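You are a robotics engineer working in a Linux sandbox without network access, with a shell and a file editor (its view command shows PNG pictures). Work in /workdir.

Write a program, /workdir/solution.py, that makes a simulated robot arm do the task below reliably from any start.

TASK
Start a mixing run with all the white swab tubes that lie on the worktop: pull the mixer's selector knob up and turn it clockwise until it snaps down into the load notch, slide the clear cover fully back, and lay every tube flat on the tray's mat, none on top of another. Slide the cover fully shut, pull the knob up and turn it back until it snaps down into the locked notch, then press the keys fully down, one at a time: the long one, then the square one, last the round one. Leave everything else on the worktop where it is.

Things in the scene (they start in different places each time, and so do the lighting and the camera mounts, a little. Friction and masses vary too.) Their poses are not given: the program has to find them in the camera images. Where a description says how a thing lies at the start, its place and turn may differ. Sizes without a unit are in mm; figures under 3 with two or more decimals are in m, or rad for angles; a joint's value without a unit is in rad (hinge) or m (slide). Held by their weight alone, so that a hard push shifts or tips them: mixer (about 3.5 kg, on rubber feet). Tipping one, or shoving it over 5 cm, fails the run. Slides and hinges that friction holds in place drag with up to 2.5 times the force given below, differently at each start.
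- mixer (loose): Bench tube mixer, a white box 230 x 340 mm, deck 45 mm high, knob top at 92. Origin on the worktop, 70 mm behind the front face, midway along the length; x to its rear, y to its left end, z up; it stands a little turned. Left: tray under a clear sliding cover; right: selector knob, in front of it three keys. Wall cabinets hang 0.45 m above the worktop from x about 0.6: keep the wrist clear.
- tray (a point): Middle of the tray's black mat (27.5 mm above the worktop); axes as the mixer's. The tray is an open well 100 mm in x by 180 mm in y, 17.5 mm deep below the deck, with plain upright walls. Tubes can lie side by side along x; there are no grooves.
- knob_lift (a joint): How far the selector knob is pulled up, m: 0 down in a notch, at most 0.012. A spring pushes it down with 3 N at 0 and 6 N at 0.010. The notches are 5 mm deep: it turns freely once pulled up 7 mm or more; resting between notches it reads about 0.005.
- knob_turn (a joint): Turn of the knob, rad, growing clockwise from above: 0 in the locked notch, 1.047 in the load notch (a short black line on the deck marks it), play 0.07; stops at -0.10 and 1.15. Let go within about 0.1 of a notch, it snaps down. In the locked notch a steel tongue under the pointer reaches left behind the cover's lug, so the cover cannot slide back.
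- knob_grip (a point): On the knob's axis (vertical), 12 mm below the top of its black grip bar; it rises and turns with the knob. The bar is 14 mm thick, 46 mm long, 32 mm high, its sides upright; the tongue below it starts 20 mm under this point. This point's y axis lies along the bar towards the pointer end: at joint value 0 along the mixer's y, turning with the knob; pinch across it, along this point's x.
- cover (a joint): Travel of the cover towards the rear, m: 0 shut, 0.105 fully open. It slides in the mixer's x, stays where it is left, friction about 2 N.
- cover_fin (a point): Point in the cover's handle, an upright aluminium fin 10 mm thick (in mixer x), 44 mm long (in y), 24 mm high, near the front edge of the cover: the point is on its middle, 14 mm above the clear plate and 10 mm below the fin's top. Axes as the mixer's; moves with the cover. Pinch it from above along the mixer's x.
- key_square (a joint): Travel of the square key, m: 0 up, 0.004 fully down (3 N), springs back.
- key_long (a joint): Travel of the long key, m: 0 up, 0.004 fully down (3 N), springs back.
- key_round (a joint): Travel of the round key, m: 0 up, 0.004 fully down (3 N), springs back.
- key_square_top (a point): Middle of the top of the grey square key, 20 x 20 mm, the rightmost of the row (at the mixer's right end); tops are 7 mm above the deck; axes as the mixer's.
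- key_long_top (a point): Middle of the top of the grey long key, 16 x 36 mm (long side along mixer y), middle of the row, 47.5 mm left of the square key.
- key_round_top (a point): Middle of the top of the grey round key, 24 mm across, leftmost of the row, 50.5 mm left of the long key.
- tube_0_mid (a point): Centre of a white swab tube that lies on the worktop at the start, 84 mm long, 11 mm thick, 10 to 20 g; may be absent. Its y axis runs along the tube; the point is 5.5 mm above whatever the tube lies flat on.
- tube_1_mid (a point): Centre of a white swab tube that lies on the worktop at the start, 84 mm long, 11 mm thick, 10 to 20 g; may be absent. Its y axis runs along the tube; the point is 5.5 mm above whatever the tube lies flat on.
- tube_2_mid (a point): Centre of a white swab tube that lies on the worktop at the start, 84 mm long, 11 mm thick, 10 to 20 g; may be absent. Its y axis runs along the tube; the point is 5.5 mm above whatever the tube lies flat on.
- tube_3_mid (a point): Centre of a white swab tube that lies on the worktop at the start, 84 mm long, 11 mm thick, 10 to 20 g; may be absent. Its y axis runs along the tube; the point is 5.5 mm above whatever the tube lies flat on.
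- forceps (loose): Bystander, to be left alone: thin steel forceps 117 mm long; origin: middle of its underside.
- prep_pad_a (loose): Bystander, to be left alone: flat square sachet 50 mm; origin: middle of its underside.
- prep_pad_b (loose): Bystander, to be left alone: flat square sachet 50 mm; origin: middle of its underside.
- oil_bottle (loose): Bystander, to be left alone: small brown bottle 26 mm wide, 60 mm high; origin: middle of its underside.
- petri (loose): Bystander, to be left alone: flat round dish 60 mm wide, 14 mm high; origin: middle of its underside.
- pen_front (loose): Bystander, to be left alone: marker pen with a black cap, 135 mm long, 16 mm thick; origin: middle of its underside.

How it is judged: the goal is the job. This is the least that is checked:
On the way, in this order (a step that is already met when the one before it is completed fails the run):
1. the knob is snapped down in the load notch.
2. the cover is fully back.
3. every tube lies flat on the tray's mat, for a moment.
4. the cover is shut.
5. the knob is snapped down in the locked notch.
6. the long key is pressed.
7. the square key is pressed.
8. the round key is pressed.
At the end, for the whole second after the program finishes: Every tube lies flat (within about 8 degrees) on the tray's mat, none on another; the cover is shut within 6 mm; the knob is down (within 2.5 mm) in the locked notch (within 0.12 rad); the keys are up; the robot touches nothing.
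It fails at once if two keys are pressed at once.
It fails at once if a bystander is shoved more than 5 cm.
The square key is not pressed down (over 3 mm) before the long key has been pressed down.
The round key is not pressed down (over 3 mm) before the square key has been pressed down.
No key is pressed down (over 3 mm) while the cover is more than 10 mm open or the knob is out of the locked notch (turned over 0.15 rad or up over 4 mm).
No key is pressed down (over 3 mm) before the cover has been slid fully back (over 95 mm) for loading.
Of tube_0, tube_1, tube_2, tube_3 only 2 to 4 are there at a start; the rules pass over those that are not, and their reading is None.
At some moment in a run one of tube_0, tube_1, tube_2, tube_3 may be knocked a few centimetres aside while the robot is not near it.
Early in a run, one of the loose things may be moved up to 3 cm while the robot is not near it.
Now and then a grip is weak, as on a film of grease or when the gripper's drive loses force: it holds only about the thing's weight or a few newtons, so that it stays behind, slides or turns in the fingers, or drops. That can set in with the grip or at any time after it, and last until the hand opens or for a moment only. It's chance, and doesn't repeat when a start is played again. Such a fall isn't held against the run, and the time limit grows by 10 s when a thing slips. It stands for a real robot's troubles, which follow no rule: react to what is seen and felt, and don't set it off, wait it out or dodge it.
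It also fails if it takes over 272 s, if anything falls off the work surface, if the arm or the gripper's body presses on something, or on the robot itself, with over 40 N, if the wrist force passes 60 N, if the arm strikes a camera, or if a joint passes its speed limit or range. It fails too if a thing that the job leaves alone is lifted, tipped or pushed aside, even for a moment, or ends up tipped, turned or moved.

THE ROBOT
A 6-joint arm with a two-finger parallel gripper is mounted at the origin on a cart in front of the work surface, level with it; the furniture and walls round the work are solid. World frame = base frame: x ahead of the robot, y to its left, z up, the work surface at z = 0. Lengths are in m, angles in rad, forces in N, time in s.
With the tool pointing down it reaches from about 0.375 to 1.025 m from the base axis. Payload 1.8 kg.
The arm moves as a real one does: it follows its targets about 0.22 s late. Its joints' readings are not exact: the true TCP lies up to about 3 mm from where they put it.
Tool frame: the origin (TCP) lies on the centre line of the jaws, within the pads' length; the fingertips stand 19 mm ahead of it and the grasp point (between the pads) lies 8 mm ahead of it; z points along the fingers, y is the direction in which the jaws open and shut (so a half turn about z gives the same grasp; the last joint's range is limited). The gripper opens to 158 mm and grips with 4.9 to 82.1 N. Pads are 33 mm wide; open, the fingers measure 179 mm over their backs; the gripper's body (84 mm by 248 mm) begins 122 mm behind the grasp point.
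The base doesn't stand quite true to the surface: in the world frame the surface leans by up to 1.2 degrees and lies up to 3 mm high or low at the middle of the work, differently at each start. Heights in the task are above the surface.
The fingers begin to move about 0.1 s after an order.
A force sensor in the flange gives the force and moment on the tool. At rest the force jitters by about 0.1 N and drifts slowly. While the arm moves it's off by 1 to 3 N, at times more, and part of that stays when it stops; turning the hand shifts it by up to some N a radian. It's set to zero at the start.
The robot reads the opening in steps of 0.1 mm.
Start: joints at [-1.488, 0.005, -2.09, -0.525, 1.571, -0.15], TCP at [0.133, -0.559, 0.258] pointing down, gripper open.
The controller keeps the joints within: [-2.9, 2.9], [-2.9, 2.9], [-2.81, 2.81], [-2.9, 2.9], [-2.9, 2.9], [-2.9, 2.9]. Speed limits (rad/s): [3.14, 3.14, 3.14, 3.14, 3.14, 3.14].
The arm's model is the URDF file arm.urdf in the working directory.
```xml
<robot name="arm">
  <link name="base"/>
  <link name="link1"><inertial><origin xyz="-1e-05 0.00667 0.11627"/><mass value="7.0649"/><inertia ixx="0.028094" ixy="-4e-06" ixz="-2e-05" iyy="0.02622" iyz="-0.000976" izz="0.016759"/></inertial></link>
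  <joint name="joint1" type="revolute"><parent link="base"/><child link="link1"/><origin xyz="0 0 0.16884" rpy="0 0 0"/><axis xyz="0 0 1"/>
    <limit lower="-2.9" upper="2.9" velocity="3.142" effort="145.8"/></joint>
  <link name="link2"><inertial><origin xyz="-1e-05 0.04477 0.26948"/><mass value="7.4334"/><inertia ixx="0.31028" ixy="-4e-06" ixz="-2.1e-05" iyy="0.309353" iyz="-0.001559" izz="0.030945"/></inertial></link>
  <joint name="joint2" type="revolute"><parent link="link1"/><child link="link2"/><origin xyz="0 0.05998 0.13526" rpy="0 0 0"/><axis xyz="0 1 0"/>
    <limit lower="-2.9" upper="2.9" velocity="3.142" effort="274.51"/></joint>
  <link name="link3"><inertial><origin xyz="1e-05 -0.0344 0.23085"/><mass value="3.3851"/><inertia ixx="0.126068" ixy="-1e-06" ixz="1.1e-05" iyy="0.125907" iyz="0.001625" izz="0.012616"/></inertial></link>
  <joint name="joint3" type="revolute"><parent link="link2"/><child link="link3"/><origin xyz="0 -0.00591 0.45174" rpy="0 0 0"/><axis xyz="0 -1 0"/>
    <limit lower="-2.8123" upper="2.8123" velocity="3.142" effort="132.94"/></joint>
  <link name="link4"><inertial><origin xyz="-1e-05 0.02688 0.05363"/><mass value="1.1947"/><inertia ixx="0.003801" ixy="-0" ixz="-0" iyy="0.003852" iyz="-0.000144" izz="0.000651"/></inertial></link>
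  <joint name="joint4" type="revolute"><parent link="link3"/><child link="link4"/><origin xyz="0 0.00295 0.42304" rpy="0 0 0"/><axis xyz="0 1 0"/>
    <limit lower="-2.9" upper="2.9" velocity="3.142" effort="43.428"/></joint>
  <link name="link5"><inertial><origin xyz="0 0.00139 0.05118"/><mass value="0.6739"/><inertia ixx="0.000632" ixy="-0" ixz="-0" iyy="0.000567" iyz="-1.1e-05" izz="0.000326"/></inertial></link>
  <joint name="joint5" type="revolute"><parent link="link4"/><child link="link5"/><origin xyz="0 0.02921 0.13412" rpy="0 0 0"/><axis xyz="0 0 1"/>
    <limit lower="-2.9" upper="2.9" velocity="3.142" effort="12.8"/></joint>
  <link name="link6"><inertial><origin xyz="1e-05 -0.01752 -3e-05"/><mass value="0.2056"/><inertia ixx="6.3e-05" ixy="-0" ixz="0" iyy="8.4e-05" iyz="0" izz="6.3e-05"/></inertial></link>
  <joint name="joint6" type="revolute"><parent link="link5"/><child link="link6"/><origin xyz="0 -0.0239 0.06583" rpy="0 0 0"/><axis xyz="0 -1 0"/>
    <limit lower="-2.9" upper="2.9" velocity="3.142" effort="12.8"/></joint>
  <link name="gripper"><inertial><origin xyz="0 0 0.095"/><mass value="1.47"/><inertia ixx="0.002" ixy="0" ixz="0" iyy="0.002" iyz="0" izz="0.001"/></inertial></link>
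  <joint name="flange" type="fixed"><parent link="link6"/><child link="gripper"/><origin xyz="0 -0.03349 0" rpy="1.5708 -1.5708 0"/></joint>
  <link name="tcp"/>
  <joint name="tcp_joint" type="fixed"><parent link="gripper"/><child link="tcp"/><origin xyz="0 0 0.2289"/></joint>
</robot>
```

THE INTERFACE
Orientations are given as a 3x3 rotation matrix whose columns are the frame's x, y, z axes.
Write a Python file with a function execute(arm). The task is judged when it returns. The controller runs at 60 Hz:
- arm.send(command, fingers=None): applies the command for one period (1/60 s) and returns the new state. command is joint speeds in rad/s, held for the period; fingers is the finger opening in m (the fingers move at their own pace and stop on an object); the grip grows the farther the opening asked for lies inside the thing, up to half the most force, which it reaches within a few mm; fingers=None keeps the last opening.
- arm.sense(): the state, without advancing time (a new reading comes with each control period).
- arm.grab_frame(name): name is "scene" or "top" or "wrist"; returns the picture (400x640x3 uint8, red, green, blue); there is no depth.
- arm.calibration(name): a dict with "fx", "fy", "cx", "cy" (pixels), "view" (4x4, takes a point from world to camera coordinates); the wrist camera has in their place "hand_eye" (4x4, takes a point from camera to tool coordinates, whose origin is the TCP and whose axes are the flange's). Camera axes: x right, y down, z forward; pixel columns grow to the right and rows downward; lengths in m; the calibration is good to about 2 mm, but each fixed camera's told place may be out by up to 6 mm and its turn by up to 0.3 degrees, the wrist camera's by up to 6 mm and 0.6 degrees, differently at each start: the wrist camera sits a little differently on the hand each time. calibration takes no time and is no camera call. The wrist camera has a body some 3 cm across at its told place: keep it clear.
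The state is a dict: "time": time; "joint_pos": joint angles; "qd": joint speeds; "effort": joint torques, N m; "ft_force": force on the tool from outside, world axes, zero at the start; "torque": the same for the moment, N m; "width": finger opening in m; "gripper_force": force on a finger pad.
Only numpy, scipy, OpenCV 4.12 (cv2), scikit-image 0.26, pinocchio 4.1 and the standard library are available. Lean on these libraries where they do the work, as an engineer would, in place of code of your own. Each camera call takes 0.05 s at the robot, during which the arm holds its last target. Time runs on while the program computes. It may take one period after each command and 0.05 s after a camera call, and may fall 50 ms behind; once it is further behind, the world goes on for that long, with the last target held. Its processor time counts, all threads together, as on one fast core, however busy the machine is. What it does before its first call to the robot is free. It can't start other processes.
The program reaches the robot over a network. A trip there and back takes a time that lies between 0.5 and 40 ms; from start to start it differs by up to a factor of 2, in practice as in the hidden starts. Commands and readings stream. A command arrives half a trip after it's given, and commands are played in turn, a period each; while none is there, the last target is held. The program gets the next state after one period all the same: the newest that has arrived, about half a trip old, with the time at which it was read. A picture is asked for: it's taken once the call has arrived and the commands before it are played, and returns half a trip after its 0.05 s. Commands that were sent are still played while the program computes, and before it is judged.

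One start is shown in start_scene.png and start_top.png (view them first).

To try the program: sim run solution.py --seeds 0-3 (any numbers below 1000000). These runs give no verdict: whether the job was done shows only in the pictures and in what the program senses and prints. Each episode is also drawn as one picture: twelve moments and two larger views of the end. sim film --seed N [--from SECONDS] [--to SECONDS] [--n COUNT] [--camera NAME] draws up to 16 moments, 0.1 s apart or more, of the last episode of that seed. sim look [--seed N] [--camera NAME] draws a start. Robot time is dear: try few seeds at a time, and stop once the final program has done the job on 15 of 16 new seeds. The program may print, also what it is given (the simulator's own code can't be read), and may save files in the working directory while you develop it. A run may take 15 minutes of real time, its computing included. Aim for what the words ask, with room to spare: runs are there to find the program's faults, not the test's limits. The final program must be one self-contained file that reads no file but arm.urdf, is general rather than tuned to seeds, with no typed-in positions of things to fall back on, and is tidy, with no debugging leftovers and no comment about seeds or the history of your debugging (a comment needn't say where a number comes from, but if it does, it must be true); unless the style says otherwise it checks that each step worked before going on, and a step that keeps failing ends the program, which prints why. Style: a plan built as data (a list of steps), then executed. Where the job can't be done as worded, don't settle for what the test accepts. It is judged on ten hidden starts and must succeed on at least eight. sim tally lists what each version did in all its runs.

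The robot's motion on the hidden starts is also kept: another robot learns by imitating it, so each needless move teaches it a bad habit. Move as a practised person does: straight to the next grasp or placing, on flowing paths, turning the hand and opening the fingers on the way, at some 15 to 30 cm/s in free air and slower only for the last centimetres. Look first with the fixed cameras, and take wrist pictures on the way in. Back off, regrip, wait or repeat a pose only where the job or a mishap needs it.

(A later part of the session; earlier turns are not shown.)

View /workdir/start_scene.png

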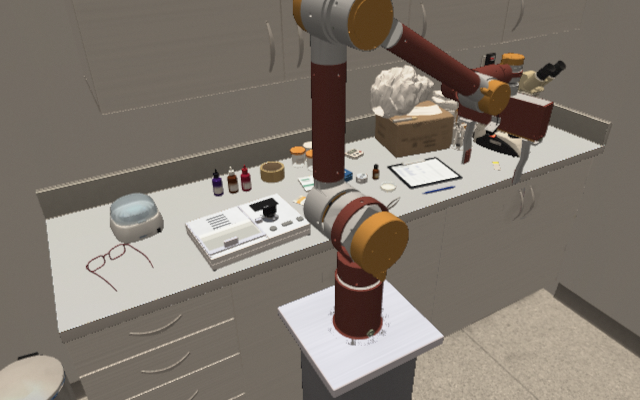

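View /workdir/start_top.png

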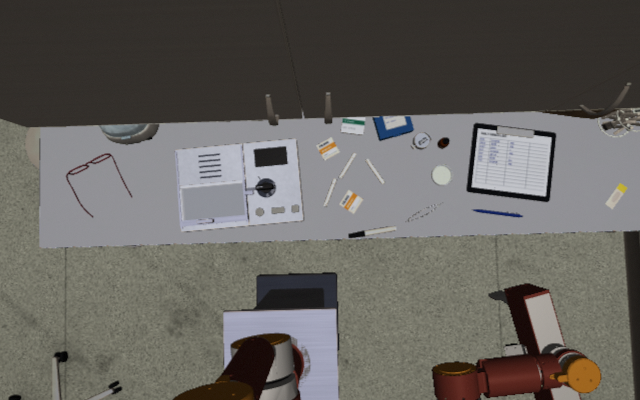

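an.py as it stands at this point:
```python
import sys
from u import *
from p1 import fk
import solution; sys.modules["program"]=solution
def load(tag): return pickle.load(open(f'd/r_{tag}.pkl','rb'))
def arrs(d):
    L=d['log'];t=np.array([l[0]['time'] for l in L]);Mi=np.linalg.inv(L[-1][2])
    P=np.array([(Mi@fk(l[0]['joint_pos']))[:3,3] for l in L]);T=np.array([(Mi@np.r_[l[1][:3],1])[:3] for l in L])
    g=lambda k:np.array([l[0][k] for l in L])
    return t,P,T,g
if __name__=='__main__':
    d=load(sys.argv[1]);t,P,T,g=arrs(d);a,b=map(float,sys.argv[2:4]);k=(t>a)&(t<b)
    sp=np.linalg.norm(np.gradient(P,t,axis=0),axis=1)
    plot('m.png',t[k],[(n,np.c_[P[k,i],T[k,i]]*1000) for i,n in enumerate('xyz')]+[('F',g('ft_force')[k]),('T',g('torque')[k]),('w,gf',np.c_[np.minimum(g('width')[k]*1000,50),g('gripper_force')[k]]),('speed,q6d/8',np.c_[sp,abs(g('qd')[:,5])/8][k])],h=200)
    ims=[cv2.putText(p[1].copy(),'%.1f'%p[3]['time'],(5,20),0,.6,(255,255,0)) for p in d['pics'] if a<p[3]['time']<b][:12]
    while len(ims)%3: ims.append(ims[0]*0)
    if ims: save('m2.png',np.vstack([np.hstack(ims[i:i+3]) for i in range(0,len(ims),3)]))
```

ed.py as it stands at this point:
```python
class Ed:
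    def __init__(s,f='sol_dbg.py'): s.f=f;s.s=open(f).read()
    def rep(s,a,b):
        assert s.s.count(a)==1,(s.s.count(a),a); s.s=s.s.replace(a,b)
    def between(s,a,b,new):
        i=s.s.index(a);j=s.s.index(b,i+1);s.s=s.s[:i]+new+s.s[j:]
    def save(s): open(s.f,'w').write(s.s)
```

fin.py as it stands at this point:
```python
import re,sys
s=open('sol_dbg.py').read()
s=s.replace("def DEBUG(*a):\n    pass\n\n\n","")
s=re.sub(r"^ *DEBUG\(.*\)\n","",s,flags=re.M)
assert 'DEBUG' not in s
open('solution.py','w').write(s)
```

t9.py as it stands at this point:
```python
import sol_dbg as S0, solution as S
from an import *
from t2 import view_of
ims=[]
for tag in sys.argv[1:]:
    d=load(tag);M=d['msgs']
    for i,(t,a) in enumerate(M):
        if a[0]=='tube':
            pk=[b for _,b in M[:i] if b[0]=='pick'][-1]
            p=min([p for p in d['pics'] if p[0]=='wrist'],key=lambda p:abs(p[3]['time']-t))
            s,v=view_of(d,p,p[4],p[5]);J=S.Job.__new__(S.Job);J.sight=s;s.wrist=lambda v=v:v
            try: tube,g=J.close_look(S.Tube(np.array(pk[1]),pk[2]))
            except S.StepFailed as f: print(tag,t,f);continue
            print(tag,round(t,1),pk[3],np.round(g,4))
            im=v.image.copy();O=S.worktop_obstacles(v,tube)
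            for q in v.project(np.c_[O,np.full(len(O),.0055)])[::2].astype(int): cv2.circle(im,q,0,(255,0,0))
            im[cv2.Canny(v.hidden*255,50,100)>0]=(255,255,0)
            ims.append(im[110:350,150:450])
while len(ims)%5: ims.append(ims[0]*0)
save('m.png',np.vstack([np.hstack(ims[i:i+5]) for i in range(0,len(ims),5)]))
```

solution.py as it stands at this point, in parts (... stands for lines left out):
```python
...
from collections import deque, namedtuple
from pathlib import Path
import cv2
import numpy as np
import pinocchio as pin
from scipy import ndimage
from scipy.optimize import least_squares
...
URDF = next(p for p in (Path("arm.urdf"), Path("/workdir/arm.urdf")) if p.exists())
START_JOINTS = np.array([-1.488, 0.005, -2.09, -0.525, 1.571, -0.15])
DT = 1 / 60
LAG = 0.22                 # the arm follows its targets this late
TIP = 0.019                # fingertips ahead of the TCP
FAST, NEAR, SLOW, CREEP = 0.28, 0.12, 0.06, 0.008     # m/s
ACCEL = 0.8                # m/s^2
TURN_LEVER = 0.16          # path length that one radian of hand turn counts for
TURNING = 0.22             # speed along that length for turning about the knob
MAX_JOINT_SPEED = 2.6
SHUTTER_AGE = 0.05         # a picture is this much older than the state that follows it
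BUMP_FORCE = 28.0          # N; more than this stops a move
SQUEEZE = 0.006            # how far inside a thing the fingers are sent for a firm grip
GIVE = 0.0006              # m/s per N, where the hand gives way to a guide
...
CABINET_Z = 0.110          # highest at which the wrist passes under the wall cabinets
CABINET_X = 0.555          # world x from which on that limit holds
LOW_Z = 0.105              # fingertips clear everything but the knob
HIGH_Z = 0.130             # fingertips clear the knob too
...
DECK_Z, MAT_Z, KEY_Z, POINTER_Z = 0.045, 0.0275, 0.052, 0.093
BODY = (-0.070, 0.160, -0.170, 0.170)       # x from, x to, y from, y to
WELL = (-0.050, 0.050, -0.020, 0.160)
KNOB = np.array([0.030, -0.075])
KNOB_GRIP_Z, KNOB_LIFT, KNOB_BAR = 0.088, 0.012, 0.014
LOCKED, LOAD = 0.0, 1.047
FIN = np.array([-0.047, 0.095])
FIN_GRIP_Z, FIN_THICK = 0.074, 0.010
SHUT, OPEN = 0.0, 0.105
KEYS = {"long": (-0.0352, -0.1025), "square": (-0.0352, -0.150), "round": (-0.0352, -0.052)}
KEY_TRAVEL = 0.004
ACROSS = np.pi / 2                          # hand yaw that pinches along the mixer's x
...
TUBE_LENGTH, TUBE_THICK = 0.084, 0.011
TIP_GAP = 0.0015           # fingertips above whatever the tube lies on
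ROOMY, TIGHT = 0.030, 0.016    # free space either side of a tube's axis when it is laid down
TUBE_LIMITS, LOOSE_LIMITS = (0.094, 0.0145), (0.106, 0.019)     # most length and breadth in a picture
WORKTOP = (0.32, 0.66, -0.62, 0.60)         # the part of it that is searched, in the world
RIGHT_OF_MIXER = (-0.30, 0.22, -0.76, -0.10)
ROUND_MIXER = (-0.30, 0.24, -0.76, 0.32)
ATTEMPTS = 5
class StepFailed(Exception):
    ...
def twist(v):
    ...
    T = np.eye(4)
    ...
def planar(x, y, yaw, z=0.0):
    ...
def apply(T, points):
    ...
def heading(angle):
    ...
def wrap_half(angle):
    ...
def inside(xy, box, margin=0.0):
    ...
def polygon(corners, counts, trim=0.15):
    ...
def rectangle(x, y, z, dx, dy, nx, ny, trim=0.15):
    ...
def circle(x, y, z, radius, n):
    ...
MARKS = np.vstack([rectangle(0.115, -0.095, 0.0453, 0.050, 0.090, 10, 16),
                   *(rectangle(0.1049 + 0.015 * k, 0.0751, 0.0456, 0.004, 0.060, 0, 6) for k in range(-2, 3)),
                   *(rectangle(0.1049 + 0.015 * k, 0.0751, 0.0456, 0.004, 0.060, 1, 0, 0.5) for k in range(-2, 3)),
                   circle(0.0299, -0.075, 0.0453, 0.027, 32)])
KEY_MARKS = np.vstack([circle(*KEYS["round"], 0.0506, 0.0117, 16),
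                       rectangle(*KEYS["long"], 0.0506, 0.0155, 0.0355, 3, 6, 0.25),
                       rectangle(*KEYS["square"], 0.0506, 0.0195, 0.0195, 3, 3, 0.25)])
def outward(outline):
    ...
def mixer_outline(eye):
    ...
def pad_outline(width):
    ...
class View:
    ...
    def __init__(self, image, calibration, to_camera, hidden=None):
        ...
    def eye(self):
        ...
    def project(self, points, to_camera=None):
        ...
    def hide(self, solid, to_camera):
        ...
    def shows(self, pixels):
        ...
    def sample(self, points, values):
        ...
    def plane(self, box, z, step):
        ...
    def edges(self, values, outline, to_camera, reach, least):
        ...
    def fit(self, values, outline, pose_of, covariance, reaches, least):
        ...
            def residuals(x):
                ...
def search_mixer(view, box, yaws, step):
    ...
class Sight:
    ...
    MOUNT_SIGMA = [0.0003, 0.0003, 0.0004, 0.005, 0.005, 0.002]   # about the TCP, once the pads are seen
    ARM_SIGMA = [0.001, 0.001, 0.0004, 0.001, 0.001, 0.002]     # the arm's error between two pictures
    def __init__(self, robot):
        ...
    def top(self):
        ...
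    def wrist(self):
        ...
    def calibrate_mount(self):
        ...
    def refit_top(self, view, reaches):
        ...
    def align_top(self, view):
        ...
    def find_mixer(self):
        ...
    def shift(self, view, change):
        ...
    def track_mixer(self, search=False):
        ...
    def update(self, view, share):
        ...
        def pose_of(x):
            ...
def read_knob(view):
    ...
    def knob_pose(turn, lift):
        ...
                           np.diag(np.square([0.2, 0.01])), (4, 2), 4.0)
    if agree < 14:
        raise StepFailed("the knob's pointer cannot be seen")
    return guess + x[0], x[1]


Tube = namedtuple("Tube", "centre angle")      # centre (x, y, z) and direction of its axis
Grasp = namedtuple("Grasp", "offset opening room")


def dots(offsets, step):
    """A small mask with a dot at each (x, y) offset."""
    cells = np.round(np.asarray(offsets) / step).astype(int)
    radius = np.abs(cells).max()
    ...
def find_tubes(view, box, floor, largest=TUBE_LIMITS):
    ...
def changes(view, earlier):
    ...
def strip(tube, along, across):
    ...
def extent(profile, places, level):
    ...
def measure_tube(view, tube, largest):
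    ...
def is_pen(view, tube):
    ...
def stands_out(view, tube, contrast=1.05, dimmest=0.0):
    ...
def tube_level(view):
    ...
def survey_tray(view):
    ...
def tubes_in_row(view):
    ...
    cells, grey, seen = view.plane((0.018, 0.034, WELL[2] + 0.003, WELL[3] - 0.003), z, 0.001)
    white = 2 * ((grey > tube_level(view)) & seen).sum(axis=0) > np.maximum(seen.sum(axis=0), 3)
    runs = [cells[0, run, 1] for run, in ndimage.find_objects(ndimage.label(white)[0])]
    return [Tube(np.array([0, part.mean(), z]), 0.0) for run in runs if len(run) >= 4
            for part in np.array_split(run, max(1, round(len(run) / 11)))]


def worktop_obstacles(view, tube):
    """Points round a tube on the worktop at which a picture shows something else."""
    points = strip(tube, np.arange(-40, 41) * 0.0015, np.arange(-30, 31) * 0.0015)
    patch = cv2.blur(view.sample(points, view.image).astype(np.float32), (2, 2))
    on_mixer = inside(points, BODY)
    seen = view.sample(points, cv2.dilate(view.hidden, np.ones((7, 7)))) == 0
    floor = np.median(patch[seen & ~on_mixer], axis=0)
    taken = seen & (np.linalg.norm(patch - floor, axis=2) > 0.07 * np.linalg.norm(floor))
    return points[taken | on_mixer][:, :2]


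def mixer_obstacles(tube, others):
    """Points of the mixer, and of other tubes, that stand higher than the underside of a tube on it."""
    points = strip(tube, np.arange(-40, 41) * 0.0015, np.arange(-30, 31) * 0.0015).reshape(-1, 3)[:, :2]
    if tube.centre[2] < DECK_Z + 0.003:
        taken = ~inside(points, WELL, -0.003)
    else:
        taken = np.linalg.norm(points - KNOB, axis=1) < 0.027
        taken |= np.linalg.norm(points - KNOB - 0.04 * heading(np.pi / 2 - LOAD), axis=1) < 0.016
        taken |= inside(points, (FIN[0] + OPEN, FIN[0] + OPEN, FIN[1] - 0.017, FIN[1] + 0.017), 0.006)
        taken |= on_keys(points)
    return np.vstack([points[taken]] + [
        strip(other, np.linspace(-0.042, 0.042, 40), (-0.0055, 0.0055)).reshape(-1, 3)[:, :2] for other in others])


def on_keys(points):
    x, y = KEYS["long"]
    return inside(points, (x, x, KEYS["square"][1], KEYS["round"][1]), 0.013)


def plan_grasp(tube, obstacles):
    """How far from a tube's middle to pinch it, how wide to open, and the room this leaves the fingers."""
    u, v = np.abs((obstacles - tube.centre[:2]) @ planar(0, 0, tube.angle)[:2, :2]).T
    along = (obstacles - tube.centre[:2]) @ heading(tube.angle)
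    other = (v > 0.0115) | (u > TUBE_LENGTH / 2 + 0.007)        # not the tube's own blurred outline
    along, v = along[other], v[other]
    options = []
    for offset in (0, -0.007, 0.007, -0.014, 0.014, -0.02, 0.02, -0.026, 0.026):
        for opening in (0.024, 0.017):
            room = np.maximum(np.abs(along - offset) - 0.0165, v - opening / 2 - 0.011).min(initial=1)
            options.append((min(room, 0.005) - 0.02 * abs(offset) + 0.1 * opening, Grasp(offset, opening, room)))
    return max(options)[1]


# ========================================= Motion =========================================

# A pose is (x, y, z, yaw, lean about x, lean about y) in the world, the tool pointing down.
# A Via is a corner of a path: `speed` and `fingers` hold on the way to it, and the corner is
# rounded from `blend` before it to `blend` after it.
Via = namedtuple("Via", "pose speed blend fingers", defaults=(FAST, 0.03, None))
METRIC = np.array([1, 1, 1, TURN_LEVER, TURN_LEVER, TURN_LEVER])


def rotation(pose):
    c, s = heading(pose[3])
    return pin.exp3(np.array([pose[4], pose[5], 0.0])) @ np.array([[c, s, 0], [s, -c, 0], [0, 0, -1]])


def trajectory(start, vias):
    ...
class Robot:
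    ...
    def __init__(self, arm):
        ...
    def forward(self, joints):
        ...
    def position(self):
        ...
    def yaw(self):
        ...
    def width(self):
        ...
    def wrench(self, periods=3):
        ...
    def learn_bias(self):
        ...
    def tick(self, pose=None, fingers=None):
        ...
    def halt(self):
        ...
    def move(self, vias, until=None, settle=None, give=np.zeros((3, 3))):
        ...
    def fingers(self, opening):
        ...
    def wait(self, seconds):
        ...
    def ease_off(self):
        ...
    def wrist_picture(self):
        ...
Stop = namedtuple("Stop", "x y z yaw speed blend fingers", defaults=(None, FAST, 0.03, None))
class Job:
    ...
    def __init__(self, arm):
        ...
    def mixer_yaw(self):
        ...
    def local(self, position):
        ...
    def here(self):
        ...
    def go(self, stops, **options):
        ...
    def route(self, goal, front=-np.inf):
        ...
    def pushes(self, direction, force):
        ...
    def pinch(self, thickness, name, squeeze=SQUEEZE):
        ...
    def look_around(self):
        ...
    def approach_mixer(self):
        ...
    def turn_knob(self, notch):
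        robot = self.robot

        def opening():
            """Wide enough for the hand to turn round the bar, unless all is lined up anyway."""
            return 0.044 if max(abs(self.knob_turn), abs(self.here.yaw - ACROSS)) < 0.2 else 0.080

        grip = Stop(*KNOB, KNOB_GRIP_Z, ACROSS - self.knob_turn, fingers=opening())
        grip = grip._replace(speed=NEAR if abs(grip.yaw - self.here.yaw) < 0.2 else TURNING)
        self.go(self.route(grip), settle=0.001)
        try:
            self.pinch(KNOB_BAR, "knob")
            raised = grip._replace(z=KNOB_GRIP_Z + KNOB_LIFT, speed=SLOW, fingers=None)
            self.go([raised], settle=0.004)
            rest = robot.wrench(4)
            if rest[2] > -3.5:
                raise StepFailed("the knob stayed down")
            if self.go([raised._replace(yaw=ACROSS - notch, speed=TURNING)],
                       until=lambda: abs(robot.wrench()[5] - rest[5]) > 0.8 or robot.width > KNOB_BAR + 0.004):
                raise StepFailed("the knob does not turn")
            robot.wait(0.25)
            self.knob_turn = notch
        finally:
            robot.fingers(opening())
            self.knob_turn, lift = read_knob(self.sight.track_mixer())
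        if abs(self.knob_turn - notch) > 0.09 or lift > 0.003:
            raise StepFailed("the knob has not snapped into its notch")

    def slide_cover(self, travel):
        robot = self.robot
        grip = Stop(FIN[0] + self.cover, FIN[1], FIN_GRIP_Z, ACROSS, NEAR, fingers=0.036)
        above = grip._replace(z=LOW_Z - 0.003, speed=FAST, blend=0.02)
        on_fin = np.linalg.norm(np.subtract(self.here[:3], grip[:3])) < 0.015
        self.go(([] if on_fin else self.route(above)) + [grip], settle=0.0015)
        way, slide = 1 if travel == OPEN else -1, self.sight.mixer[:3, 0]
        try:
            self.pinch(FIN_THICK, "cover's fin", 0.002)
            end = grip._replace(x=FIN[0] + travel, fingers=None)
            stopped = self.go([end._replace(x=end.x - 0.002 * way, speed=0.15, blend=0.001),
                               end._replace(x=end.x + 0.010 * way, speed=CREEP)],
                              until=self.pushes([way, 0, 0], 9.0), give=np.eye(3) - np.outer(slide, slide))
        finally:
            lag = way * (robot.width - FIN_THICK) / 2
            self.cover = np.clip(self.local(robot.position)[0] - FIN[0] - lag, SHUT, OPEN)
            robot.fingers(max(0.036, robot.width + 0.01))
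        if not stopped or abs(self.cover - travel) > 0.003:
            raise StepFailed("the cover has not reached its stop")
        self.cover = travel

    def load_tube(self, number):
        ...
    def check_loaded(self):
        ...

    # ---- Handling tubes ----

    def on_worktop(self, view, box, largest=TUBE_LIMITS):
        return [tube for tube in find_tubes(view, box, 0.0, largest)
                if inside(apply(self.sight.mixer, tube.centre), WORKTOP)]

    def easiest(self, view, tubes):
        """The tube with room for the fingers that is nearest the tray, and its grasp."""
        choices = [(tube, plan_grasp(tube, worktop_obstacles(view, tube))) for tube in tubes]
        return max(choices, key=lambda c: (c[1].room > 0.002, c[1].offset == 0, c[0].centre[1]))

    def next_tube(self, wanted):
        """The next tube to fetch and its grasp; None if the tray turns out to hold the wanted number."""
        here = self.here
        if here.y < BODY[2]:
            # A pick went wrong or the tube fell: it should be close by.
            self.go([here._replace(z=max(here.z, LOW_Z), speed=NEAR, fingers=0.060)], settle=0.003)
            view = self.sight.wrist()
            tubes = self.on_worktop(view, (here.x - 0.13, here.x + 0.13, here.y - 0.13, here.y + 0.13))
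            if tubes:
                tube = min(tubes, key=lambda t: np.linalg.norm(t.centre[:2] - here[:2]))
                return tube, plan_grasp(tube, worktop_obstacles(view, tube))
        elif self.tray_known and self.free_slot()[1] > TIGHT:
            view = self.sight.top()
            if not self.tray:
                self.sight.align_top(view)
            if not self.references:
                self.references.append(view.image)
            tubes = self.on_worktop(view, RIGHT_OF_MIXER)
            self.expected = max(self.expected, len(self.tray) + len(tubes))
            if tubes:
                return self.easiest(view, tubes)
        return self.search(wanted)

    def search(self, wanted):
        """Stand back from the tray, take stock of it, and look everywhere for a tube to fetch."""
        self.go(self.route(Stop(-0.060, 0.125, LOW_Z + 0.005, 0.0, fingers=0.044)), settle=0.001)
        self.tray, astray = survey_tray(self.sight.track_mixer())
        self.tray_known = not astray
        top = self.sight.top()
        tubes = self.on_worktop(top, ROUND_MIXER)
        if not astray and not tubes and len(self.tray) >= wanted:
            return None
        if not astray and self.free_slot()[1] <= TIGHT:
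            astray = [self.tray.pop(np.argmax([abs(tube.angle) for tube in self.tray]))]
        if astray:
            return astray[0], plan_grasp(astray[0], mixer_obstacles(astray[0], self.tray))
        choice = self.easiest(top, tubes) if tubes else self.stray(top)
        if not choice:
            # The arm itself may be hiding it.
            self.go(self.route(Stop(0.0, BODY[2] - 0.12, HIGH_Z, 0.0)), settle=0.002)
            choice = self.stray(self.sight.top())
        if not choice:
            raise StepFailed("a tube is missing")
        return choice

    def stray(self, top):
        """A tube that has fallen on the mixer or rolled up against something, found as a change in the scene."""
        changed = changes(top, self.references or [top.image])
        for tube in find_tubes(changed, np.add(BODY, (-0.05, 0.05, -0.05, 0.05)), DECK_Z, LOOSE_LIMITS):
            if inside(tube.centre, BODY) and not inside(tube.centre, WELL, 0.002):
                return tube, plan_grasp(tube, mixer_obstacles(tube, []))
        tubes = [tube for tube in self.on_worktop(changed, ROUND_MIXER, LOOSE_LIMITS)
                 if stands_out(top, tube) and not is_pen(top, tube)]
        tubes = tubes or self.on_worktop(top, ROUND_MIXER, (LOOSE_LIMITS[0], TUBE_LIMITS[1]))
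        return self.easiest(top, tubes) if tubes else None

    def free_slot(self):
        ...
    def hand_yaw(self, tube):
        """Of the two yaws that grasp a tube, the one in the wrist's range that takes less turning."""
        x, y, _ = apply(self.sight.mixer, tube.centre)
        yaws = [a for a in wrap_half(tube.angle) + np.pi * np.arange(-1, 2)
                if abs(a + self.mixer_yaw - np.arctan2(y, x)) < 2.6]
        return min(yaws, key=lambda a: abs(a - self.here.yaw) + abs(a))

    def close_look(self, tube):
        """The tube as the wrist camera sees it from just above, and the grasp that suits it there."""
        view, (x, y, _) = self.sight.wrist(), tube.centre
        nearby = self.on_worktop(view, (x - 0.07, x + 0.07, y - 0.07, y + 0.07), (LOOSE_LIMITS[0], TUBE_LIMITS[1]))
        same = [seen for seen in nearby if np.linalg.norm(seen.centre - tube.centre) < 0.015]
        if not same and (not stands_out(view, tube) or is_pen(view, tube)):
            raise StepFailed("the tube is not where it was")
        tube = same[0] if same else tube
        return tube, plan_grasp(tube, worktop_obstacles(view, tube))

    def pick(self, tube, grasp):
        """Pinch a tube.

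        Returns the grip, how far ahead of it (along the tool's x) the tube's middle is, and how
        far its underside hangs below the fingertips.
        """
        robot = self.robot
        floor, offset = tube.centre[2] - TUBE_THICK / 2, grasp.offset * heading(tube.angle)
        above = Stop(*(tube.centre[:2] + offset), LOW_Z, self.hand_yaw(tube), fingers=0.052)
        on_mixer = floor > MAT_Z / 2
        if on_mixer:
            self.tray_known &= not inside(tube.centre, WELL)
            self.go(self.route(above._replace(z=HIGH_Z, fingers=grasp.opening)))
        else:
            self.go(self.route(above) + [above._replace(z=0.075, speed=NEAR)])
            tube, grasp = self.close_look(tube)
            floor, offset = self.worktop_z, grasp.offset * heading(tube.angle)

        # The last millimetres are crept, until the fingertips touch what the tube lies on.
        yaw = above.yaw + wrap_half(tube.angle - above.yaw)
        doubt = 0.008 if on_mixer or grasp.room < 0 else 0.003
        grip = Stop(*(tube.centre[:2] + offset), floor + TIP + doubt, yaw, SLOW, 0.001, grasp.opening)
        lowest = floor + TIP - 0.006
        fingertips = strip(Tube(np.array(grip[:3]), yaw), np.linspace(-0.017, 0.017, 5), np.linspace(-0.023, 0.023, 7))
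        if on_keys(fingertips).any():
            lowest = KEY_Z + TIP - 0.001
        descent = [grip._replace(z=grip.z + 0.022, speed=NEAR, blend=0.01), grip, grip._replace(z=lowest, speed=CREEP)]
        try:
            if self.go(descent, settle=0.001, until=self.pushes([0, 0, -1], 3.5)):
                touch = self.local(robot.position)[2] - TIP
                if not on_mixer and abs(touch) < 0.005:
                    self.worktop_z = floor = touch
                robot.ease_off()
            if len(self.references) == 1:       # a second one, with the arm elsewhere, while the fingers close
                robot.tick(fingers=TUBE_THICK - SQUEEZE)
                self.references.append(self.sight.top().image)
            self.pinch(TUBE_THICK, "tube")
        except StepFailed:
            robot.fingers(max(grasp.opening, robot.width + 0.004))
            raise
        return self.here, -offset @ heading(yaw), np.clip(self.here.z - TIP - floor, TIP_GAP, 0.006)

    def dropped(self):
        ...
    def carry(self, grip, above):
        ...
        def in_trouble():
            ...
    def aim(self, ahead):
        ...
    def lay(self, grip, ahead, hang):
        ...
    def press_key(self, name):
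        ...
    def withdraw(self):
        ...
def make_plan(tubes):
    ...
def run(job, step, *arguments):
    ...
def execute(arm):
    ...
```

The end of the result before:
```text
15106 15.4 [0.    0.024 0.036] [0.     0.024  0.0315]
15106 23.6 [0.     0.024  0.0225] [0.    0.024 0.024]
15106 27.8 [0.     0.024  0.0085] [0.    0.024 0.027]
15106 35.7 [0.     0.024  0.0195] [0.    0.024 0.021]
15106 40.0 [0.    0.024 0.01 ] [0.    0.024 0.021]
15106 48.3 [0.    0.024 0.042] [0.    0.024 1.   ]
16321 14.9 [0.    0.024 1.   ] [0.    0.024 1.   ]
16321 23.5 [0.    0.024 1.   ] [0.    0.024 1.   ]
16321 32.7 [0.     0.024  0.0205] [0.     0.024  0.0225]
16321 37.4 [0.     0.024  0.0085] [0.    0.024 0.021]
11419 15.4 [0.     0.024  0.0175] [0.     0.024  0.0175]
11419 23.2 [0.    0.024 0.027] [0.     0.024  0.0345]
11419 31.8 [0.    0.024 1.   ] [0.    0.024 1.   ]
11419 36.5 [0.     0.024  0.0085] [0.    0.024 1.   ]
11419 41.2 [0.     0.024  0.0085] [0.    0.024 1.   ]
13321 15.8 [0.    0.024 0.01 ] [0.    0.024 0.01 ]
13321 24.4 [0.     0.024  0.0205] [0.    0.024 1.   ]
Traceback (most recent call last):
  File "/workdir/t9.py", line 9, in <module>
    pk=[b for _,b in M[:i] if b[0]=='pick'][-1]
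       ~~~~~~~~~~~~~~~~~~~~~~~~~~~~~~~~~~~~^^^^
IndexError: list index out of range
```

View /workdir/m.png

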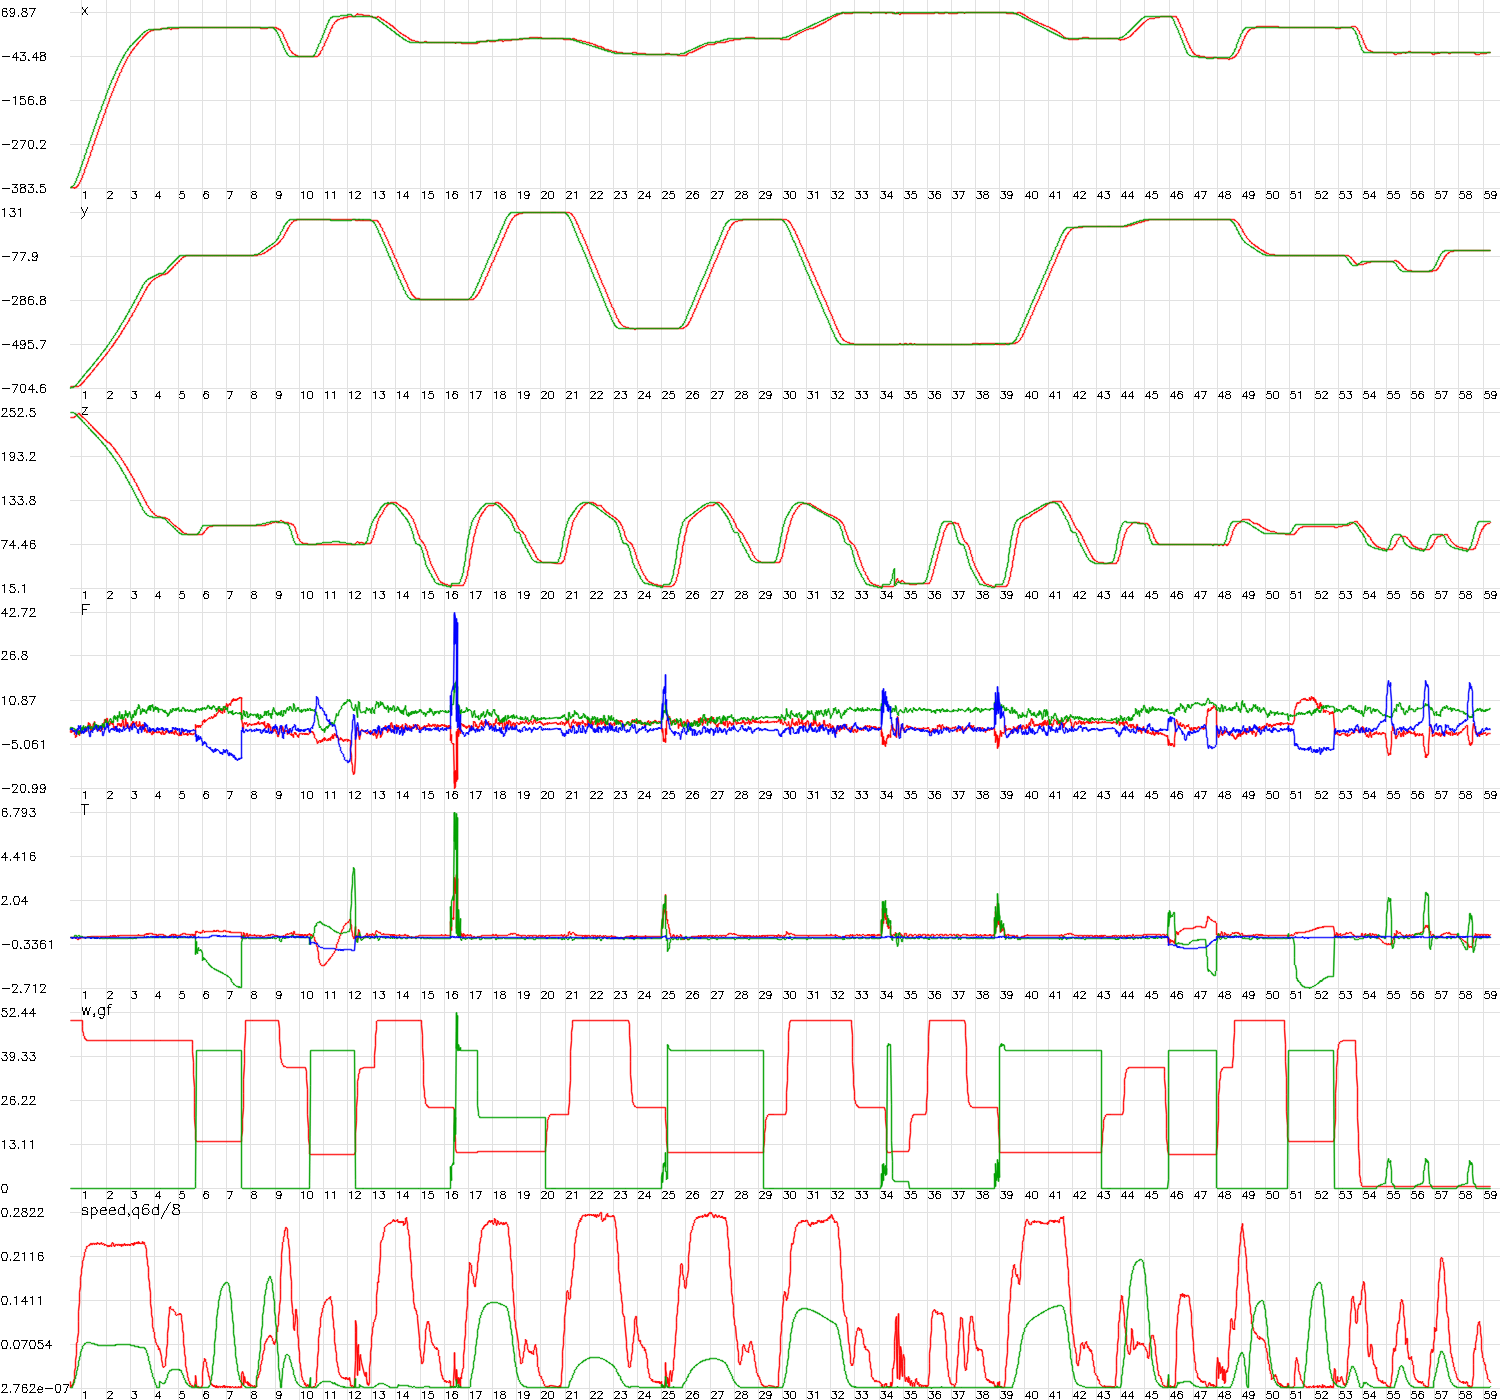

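```bash
cd /workdir; python t9.py 15106 16321 13321 11262 >/dev/null; python - <<'E'
from an import *
d=load('15106');T=[p for p in d['pics'] if p[0]=='top']
ims=[cv2.putText(cv2.resize(p[1][150:270,300:460],None,fx=3,fy=3,interpolation=cv2.INTER_CUBIC),'%.1f'%p[3]['time'],(5,20),0,.6,(255,255,0)) for p in T]
while len(ims)%3: ims.append(ims[0]*0)
save('m2.png',np.vstack([np.hstack(ims[i:i+3]) for i in range(0,len(ims),3)]))
E
```

View /workdir/m.png

View /workdir/m2.png

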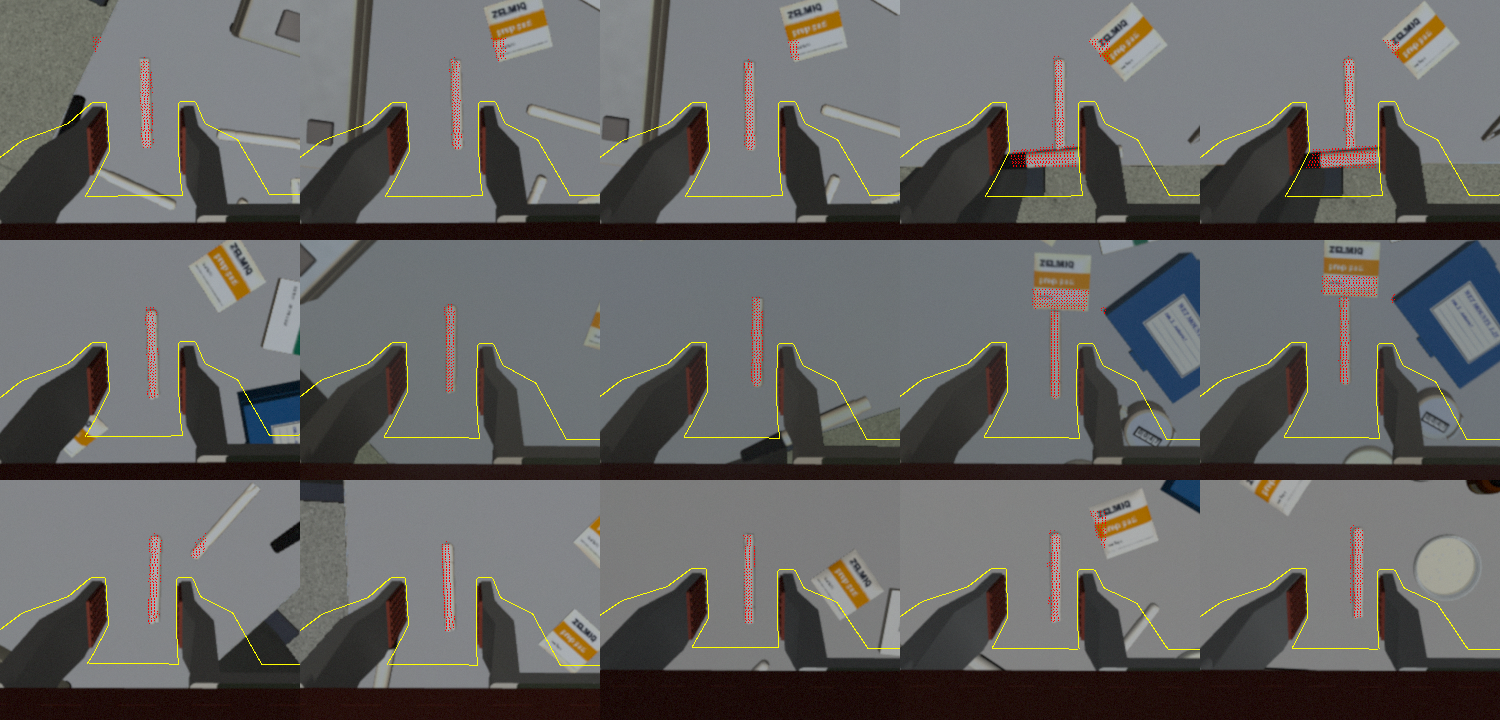

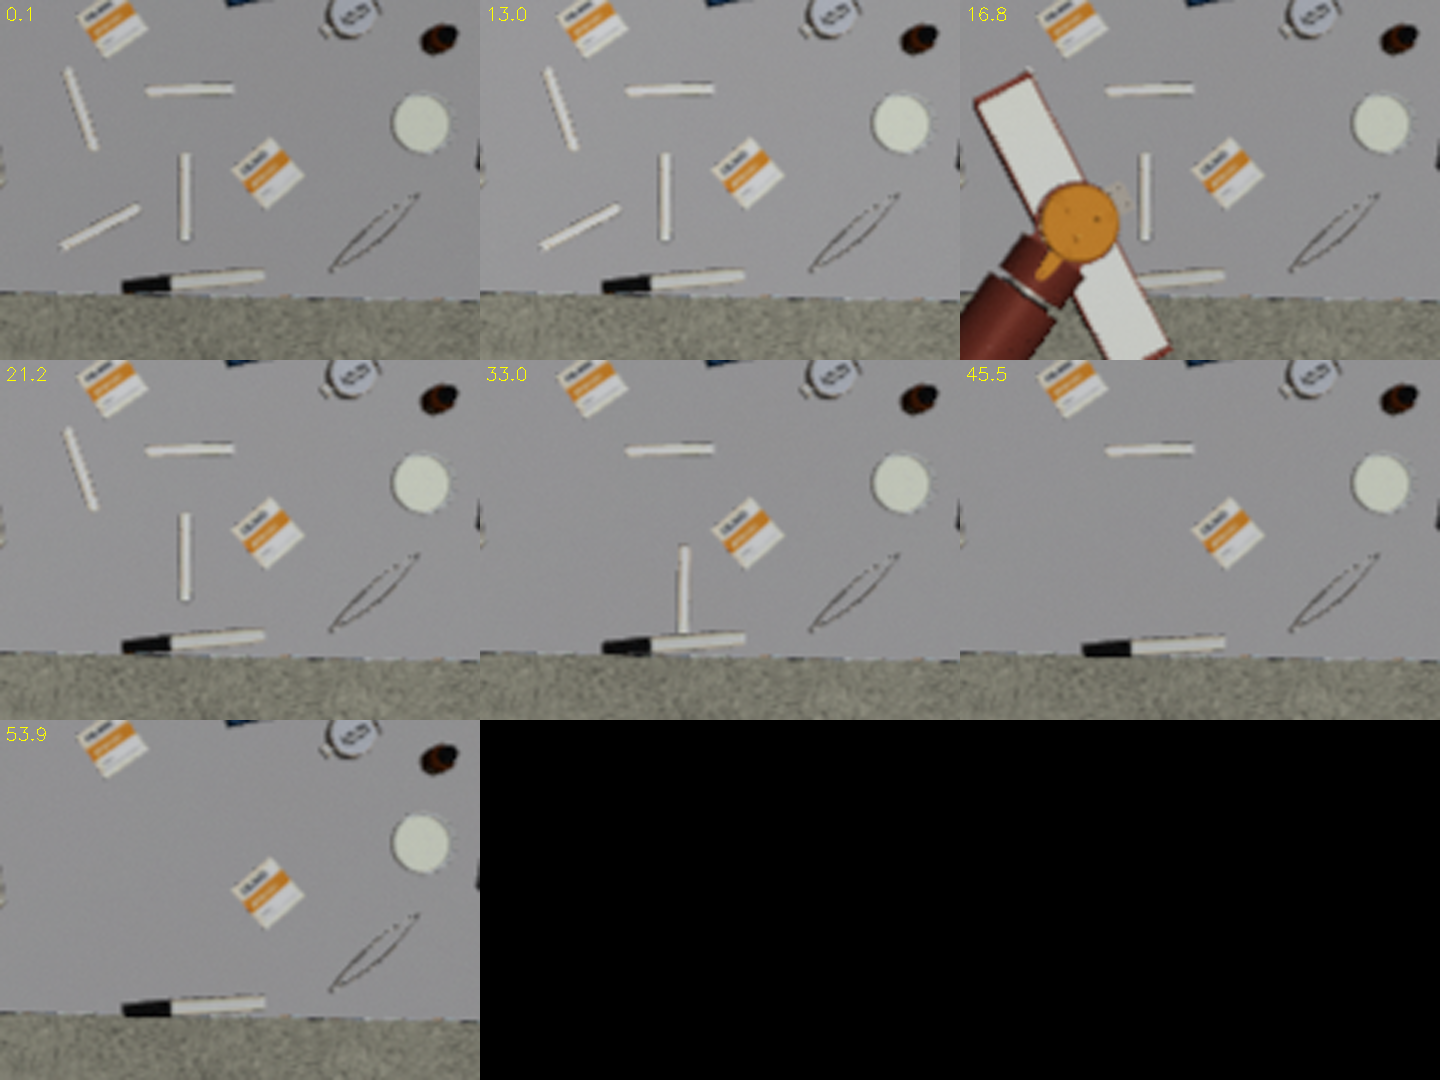

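```bash
cd /workdir; python - <<'E'
from ed import Ed
e=Ed()
e.rep('Grasp = namedtuple("Grasp", "offset opening room")','Grasp = namedtuple("Grasp", "offset opening room away")')
e.between("def plan_grasp(","def DEBUG",'''def plan_grasp(tube, obstacles):
    """How to take a tube from among obstacle points.

    Gives how far from its middle to pinch it, how wide to open, the room this leaves the
    fingers, and a small shift that draws the tube away from whatever it touches.
    """
    axes = planar(0, 0, tube.angle)[:2, :2]
    u, v = ((obstacles - tube.centre[:2]) @ axes).T
    beyond = np.abs(u) - TUBE_LENGTH / 2
    other = (np.abs(v) > 0.0115) | (beyond > 0.007)        # not the tube's own blurred outline
    close = other & (np.abs(v) < 0.014) & (beyond < 0.010)
    towards = axes @ np.c_[np.sign(u) * np.maximum(beyond, 0), v][close].sum(axis=0)
    away = -towards / max(np.linalg.norm(towards), 1e-9)
    options = []
    for offset in (0, -0.007, 0.007, -0.014, 0.014, -0.02, 0.02, -0.026, 0.026):
        for opening in (0.024, 0.017):
            room = np.maximum(np.abs(u - offset) - 0.0165, np.abs(v) - opening / 2 - 0.011)[other].min(initial=1)
            options.append((min(room, 0.005) - 0.02 * abs(offset) + 0.1 * opening, offset, opening, room))
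    _, offset, opening, room = max(options)
    return Grasp(offset, opening, room, away * np.clip(room, 0, 0.005))


''')
e.between("def worktop_obstacles(","def mixer_obstacles",'''def worktop_obstacles(view, tube, known=np.empty((0, 2))):
    """Points round a tube on the worktop at which a picture shows something else.

    Where the hand blocks the view, the points already known are kept.
    """
    points = strip(tube, np.arange(-40, 41) * 0.0015, np.arange(-30, 31) * 0.0015)
    patch = cv2.blur(view.sample(points, view.image).astype(np.float32), (2, 2))
    hidden, on_mixer = cv2.dilate(view.hidden, np.ones((7, 7))), inside(points, BODY)
    seen = view.sample(points, hidden) == 0
    floor = np.median(patch[seen & ~on_mixer], axis=0)
    taken = seen & (np.linalg.norm(patch - floor, axis=2) > 0.07 * np.linalg.norm(floor))
    if len(known):
        known = known[view.sample(np.insert(known, 2, tube.centre[2], axis=1)[None], hidden)[0] > 0]
    return np.vstack([points[taken | on_mixer][:, :2], known])


''')
e.between("    def easiest(","    def next_tube",'''    def easiest(self, view, tubes):
        """The tube with room for the fingers that is nearest the tray, and the obstacles round it."""
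        def ease(choice):
            grasp = plan_grasp(*choice)
            return grasp.room > 0.002, grasp.offset == 0, choice[0].centre[1]

        return max(((tube, worktop_obstacles(view, tube)) for tube in tubes), key=ease)

''')
e.rep('"""The next tube to fetch and its grasp; None if the tray turns out to hold the wanted number."""','"""The next tube to fetch and the obstacles round it; None if the tray holds the wanted number."""')
e.rep("                return tube, plan_grasp(tube, worktop_obstacles(view, tube))\n","                return tube, worktop_obstacles(view, tube)\n")
e.rep("plan_grasp(astray[0], mixer_obstacles(astray[0], self.tray))","mixer_obstacles(astray[0], self.tray)")
e.rep("plan_grasp(tube, mixer_obstacles(tube, []))","mixer_obstacles(tube, [])")
e.rep("def close_look(self, tube):","def close_look(self, tube, obstacles):")
e.rep('''        DEBUG("replan", np.round(plan_grasp(tube, worktop_obstacles(view, tube)), 4))
        return tube, plan_grasp(tube, worktop_obstacles(view, tube))''','''        DEBUG("replan", plan_grasp(tube, worktop_obstacles(view, tube, obstacles)))
        return tube, plan_grasp(tube, worktop_obstacles(view, tube, obstacles))''')
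e.rep("def pick(self, tube, grasp):","def pick(self, tube, obstacles):")
e.rep("""        robot = self.robot
        floor, offset =""","""        robot, grasp = self.robot, plan_grasp(tube, obstacles)
        floor, offset =""")
e.rep("self.close_look(tube)\n","self.close_look(tube, obstacles)\n")
e.rep("np.round(grasp, 4))","np.round(grasp[:3], 4))")
e.rep("""        return self.here, -offset @ heading(yaw), np.clip""","""        if grasp.away.any() and not on_mixer:
            self.go([self.here._replace(x=grip.x + grasp.away[0], y=grip.y + grasp.away[1], speed=SLOW)])
        return self.here, -offset @ heading(yaw), np.clip""")
e.save()
E
python fin.py;  awk 'length>120{print FILENAME": "FNR" "length}' solution.py; python -m pyflakes solution.py; sed -i 's/J.close_look(S.Tube(np.array(pk\[1\]),pk\[2\]))/J.close_look(S.Tube(np.array(pk[1]),pk[2]),np.array([[0,0.]]))/; s/np.round(g,4)/np.round(g[:3],4),g.away/' t9.py; python t9.py 15106 16321 13321 11262; cat sol_dbg.py devtail.py > dev.py; sim run dev.py --seeds 101 | grep -v -E "lift|pads|study|row|ahead|stand"
```

```text
15106 15.4 [0.    0.024 0.036] [0.     0.024  0.0315] [-0. -0.]
15106 23.6 [0.     0.024  0.0225] [0.    0.024 0.024] [-0. -0.]
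15106 27.8 [0.     0.024  0.0085] [0.    0.024 0.027] [-0. -0.]
15106 35.7 [0.     0.024  0.0195] [0.    0.024 0.021] [ 0.0049 -0.0008]
15106 40.0 [0.    0.024 0.01 ] [0.    0.024 0.021] [ 0.005  -0.0006]
15106 48.3 [0.    0.024 0.042] [0.    0.024 1.   ] [-0. -0.]
16321 14.9 [0.    0.024 1.   ] [0.    0.024 1.   ] [-0. -0.]
16321 23.5 [0.    0.024 1.   ] [0.     0.024  0.3794] [-0. -0.]
16321 32.7 [0.     0.024  0.0205] [0.     0.024  0.0225] [-0.0027 -0.0042]
16321 37.4 [0.     0.024  0.0085] [0.    0.024 0.021] [-0.0027 -0.0042]
13321 15.8 [0.    0.024 0.01 ] [0.    0.024 0.01 ] [-0. -0.]
13321 24.4 [0.     0.024  0.0205] [0.    0.024 1.   ] [-0. -0.]
11262 14.8 [0.    0.024 1.   ] [0.    0.024 1.   ] [-0. -0.]
11262 23.4 [0.     0.024  0.0165] [0.    0.024 0.018] [-0. -0.]
11262 32.8 [0.    0.024 1.   ] [0.    0.024 1.   ] [-0. -0.]
seed 101: ran (63.74 s, 0.92 s of it while the program computed)
  peaks (forces smoothed over 0.04 s; joint_speed as a share of its limit): {'wrist_N': 20.52, 'joint_speed': 0.48}
  printed:
    tag 15106
    8.05 knob 1.0298 -0.0001
    12.35 cover 0.1044 0.0099
    12.72 top error [0.0001 0.0001]
    12.72 pick [-0.1215 -0.2541  0.0055] -1.27 [0.    0.024 0.036]
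    15.07 tube [(array([0.0005, 0.0011, 0.    ]), np.float64(0.003222379833459854))]
    15.07 replan Grasp(offset=0, opening=0.024, room=np.float64(0.03299999999999998), away=array([-0., -0.]))
    16.35 touched 0.0006
    20.57 placed [-0.0016  0.1293  0.0499] 0.0106 False
    20.92 known True
    20.92 pick [-0.0073 -0.2545  0.0055] 0.15 [0.     0.024  0.0225]
    23.33 tube [(array([-0.0008,  0.0015,  0.    ]), np.float64(0.011296041309833527))]
    23.33 replan Grasp(offset=0, opening=0.024, room=np.float64(0.023999999999999994), away=array([-0., -0.]))
    24.73 touched 0.0002
    28.32 placed [0.0005 0.0943 0.0499] 0.0106 False
    28.68 known True
    28.68 pick [-0.1053 -0.3367  0.0055] -0.17 [0.    0.024 1.   ]
    31.27 >>> load_tube 3: the tube is not where it was
    31.91 pick [-0.1419 -0.3487  0.0055] -0.19 [0.    0.024 0.021]
    32.62 tube [(array([ 0.0001, -0.0003,  0.    ]), np.float64(-8.60169529914856e-06))]
    32.62 replan Grasp(offset=0, opening=0.024, room=np.float64(0.020999999999999984), away=array([ 0.0049, -0.0008]))
    34.02 touched -0.0002
    38.11 placed [-0.0007  0.0592  0.0498] 0.0106 False
    38.46 known True
    38.46 pick [-0.0065 -0.361   0.0055] 1.43 [0.     0.024  0.0435]
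    41.17 tube [(array([-0.0001,  0.0014,  0.    ]), np.float64(-0.001205983106046915))]
    41.17 replan Grasp(offset=0, opening=0.024, room=np.float64(1.0), away=array([-0., -0.]))
    42.60 touched -0.0008
    46.53 placed [-0.0013  0.0231  0.0498] 0.0106 False
    46.88 known True
    51.07 cover 0.0 0.0099
    56.48 knob -0.0016 -0.0006
    58.28 key True 0.0035
    59.83 key True 0.0036
    61.52 key True 0.0034
    62.35 >>> The mixing run is started.
seed 101 drawn, picture: /workdir/pics/film_30_101.png
1 run
```

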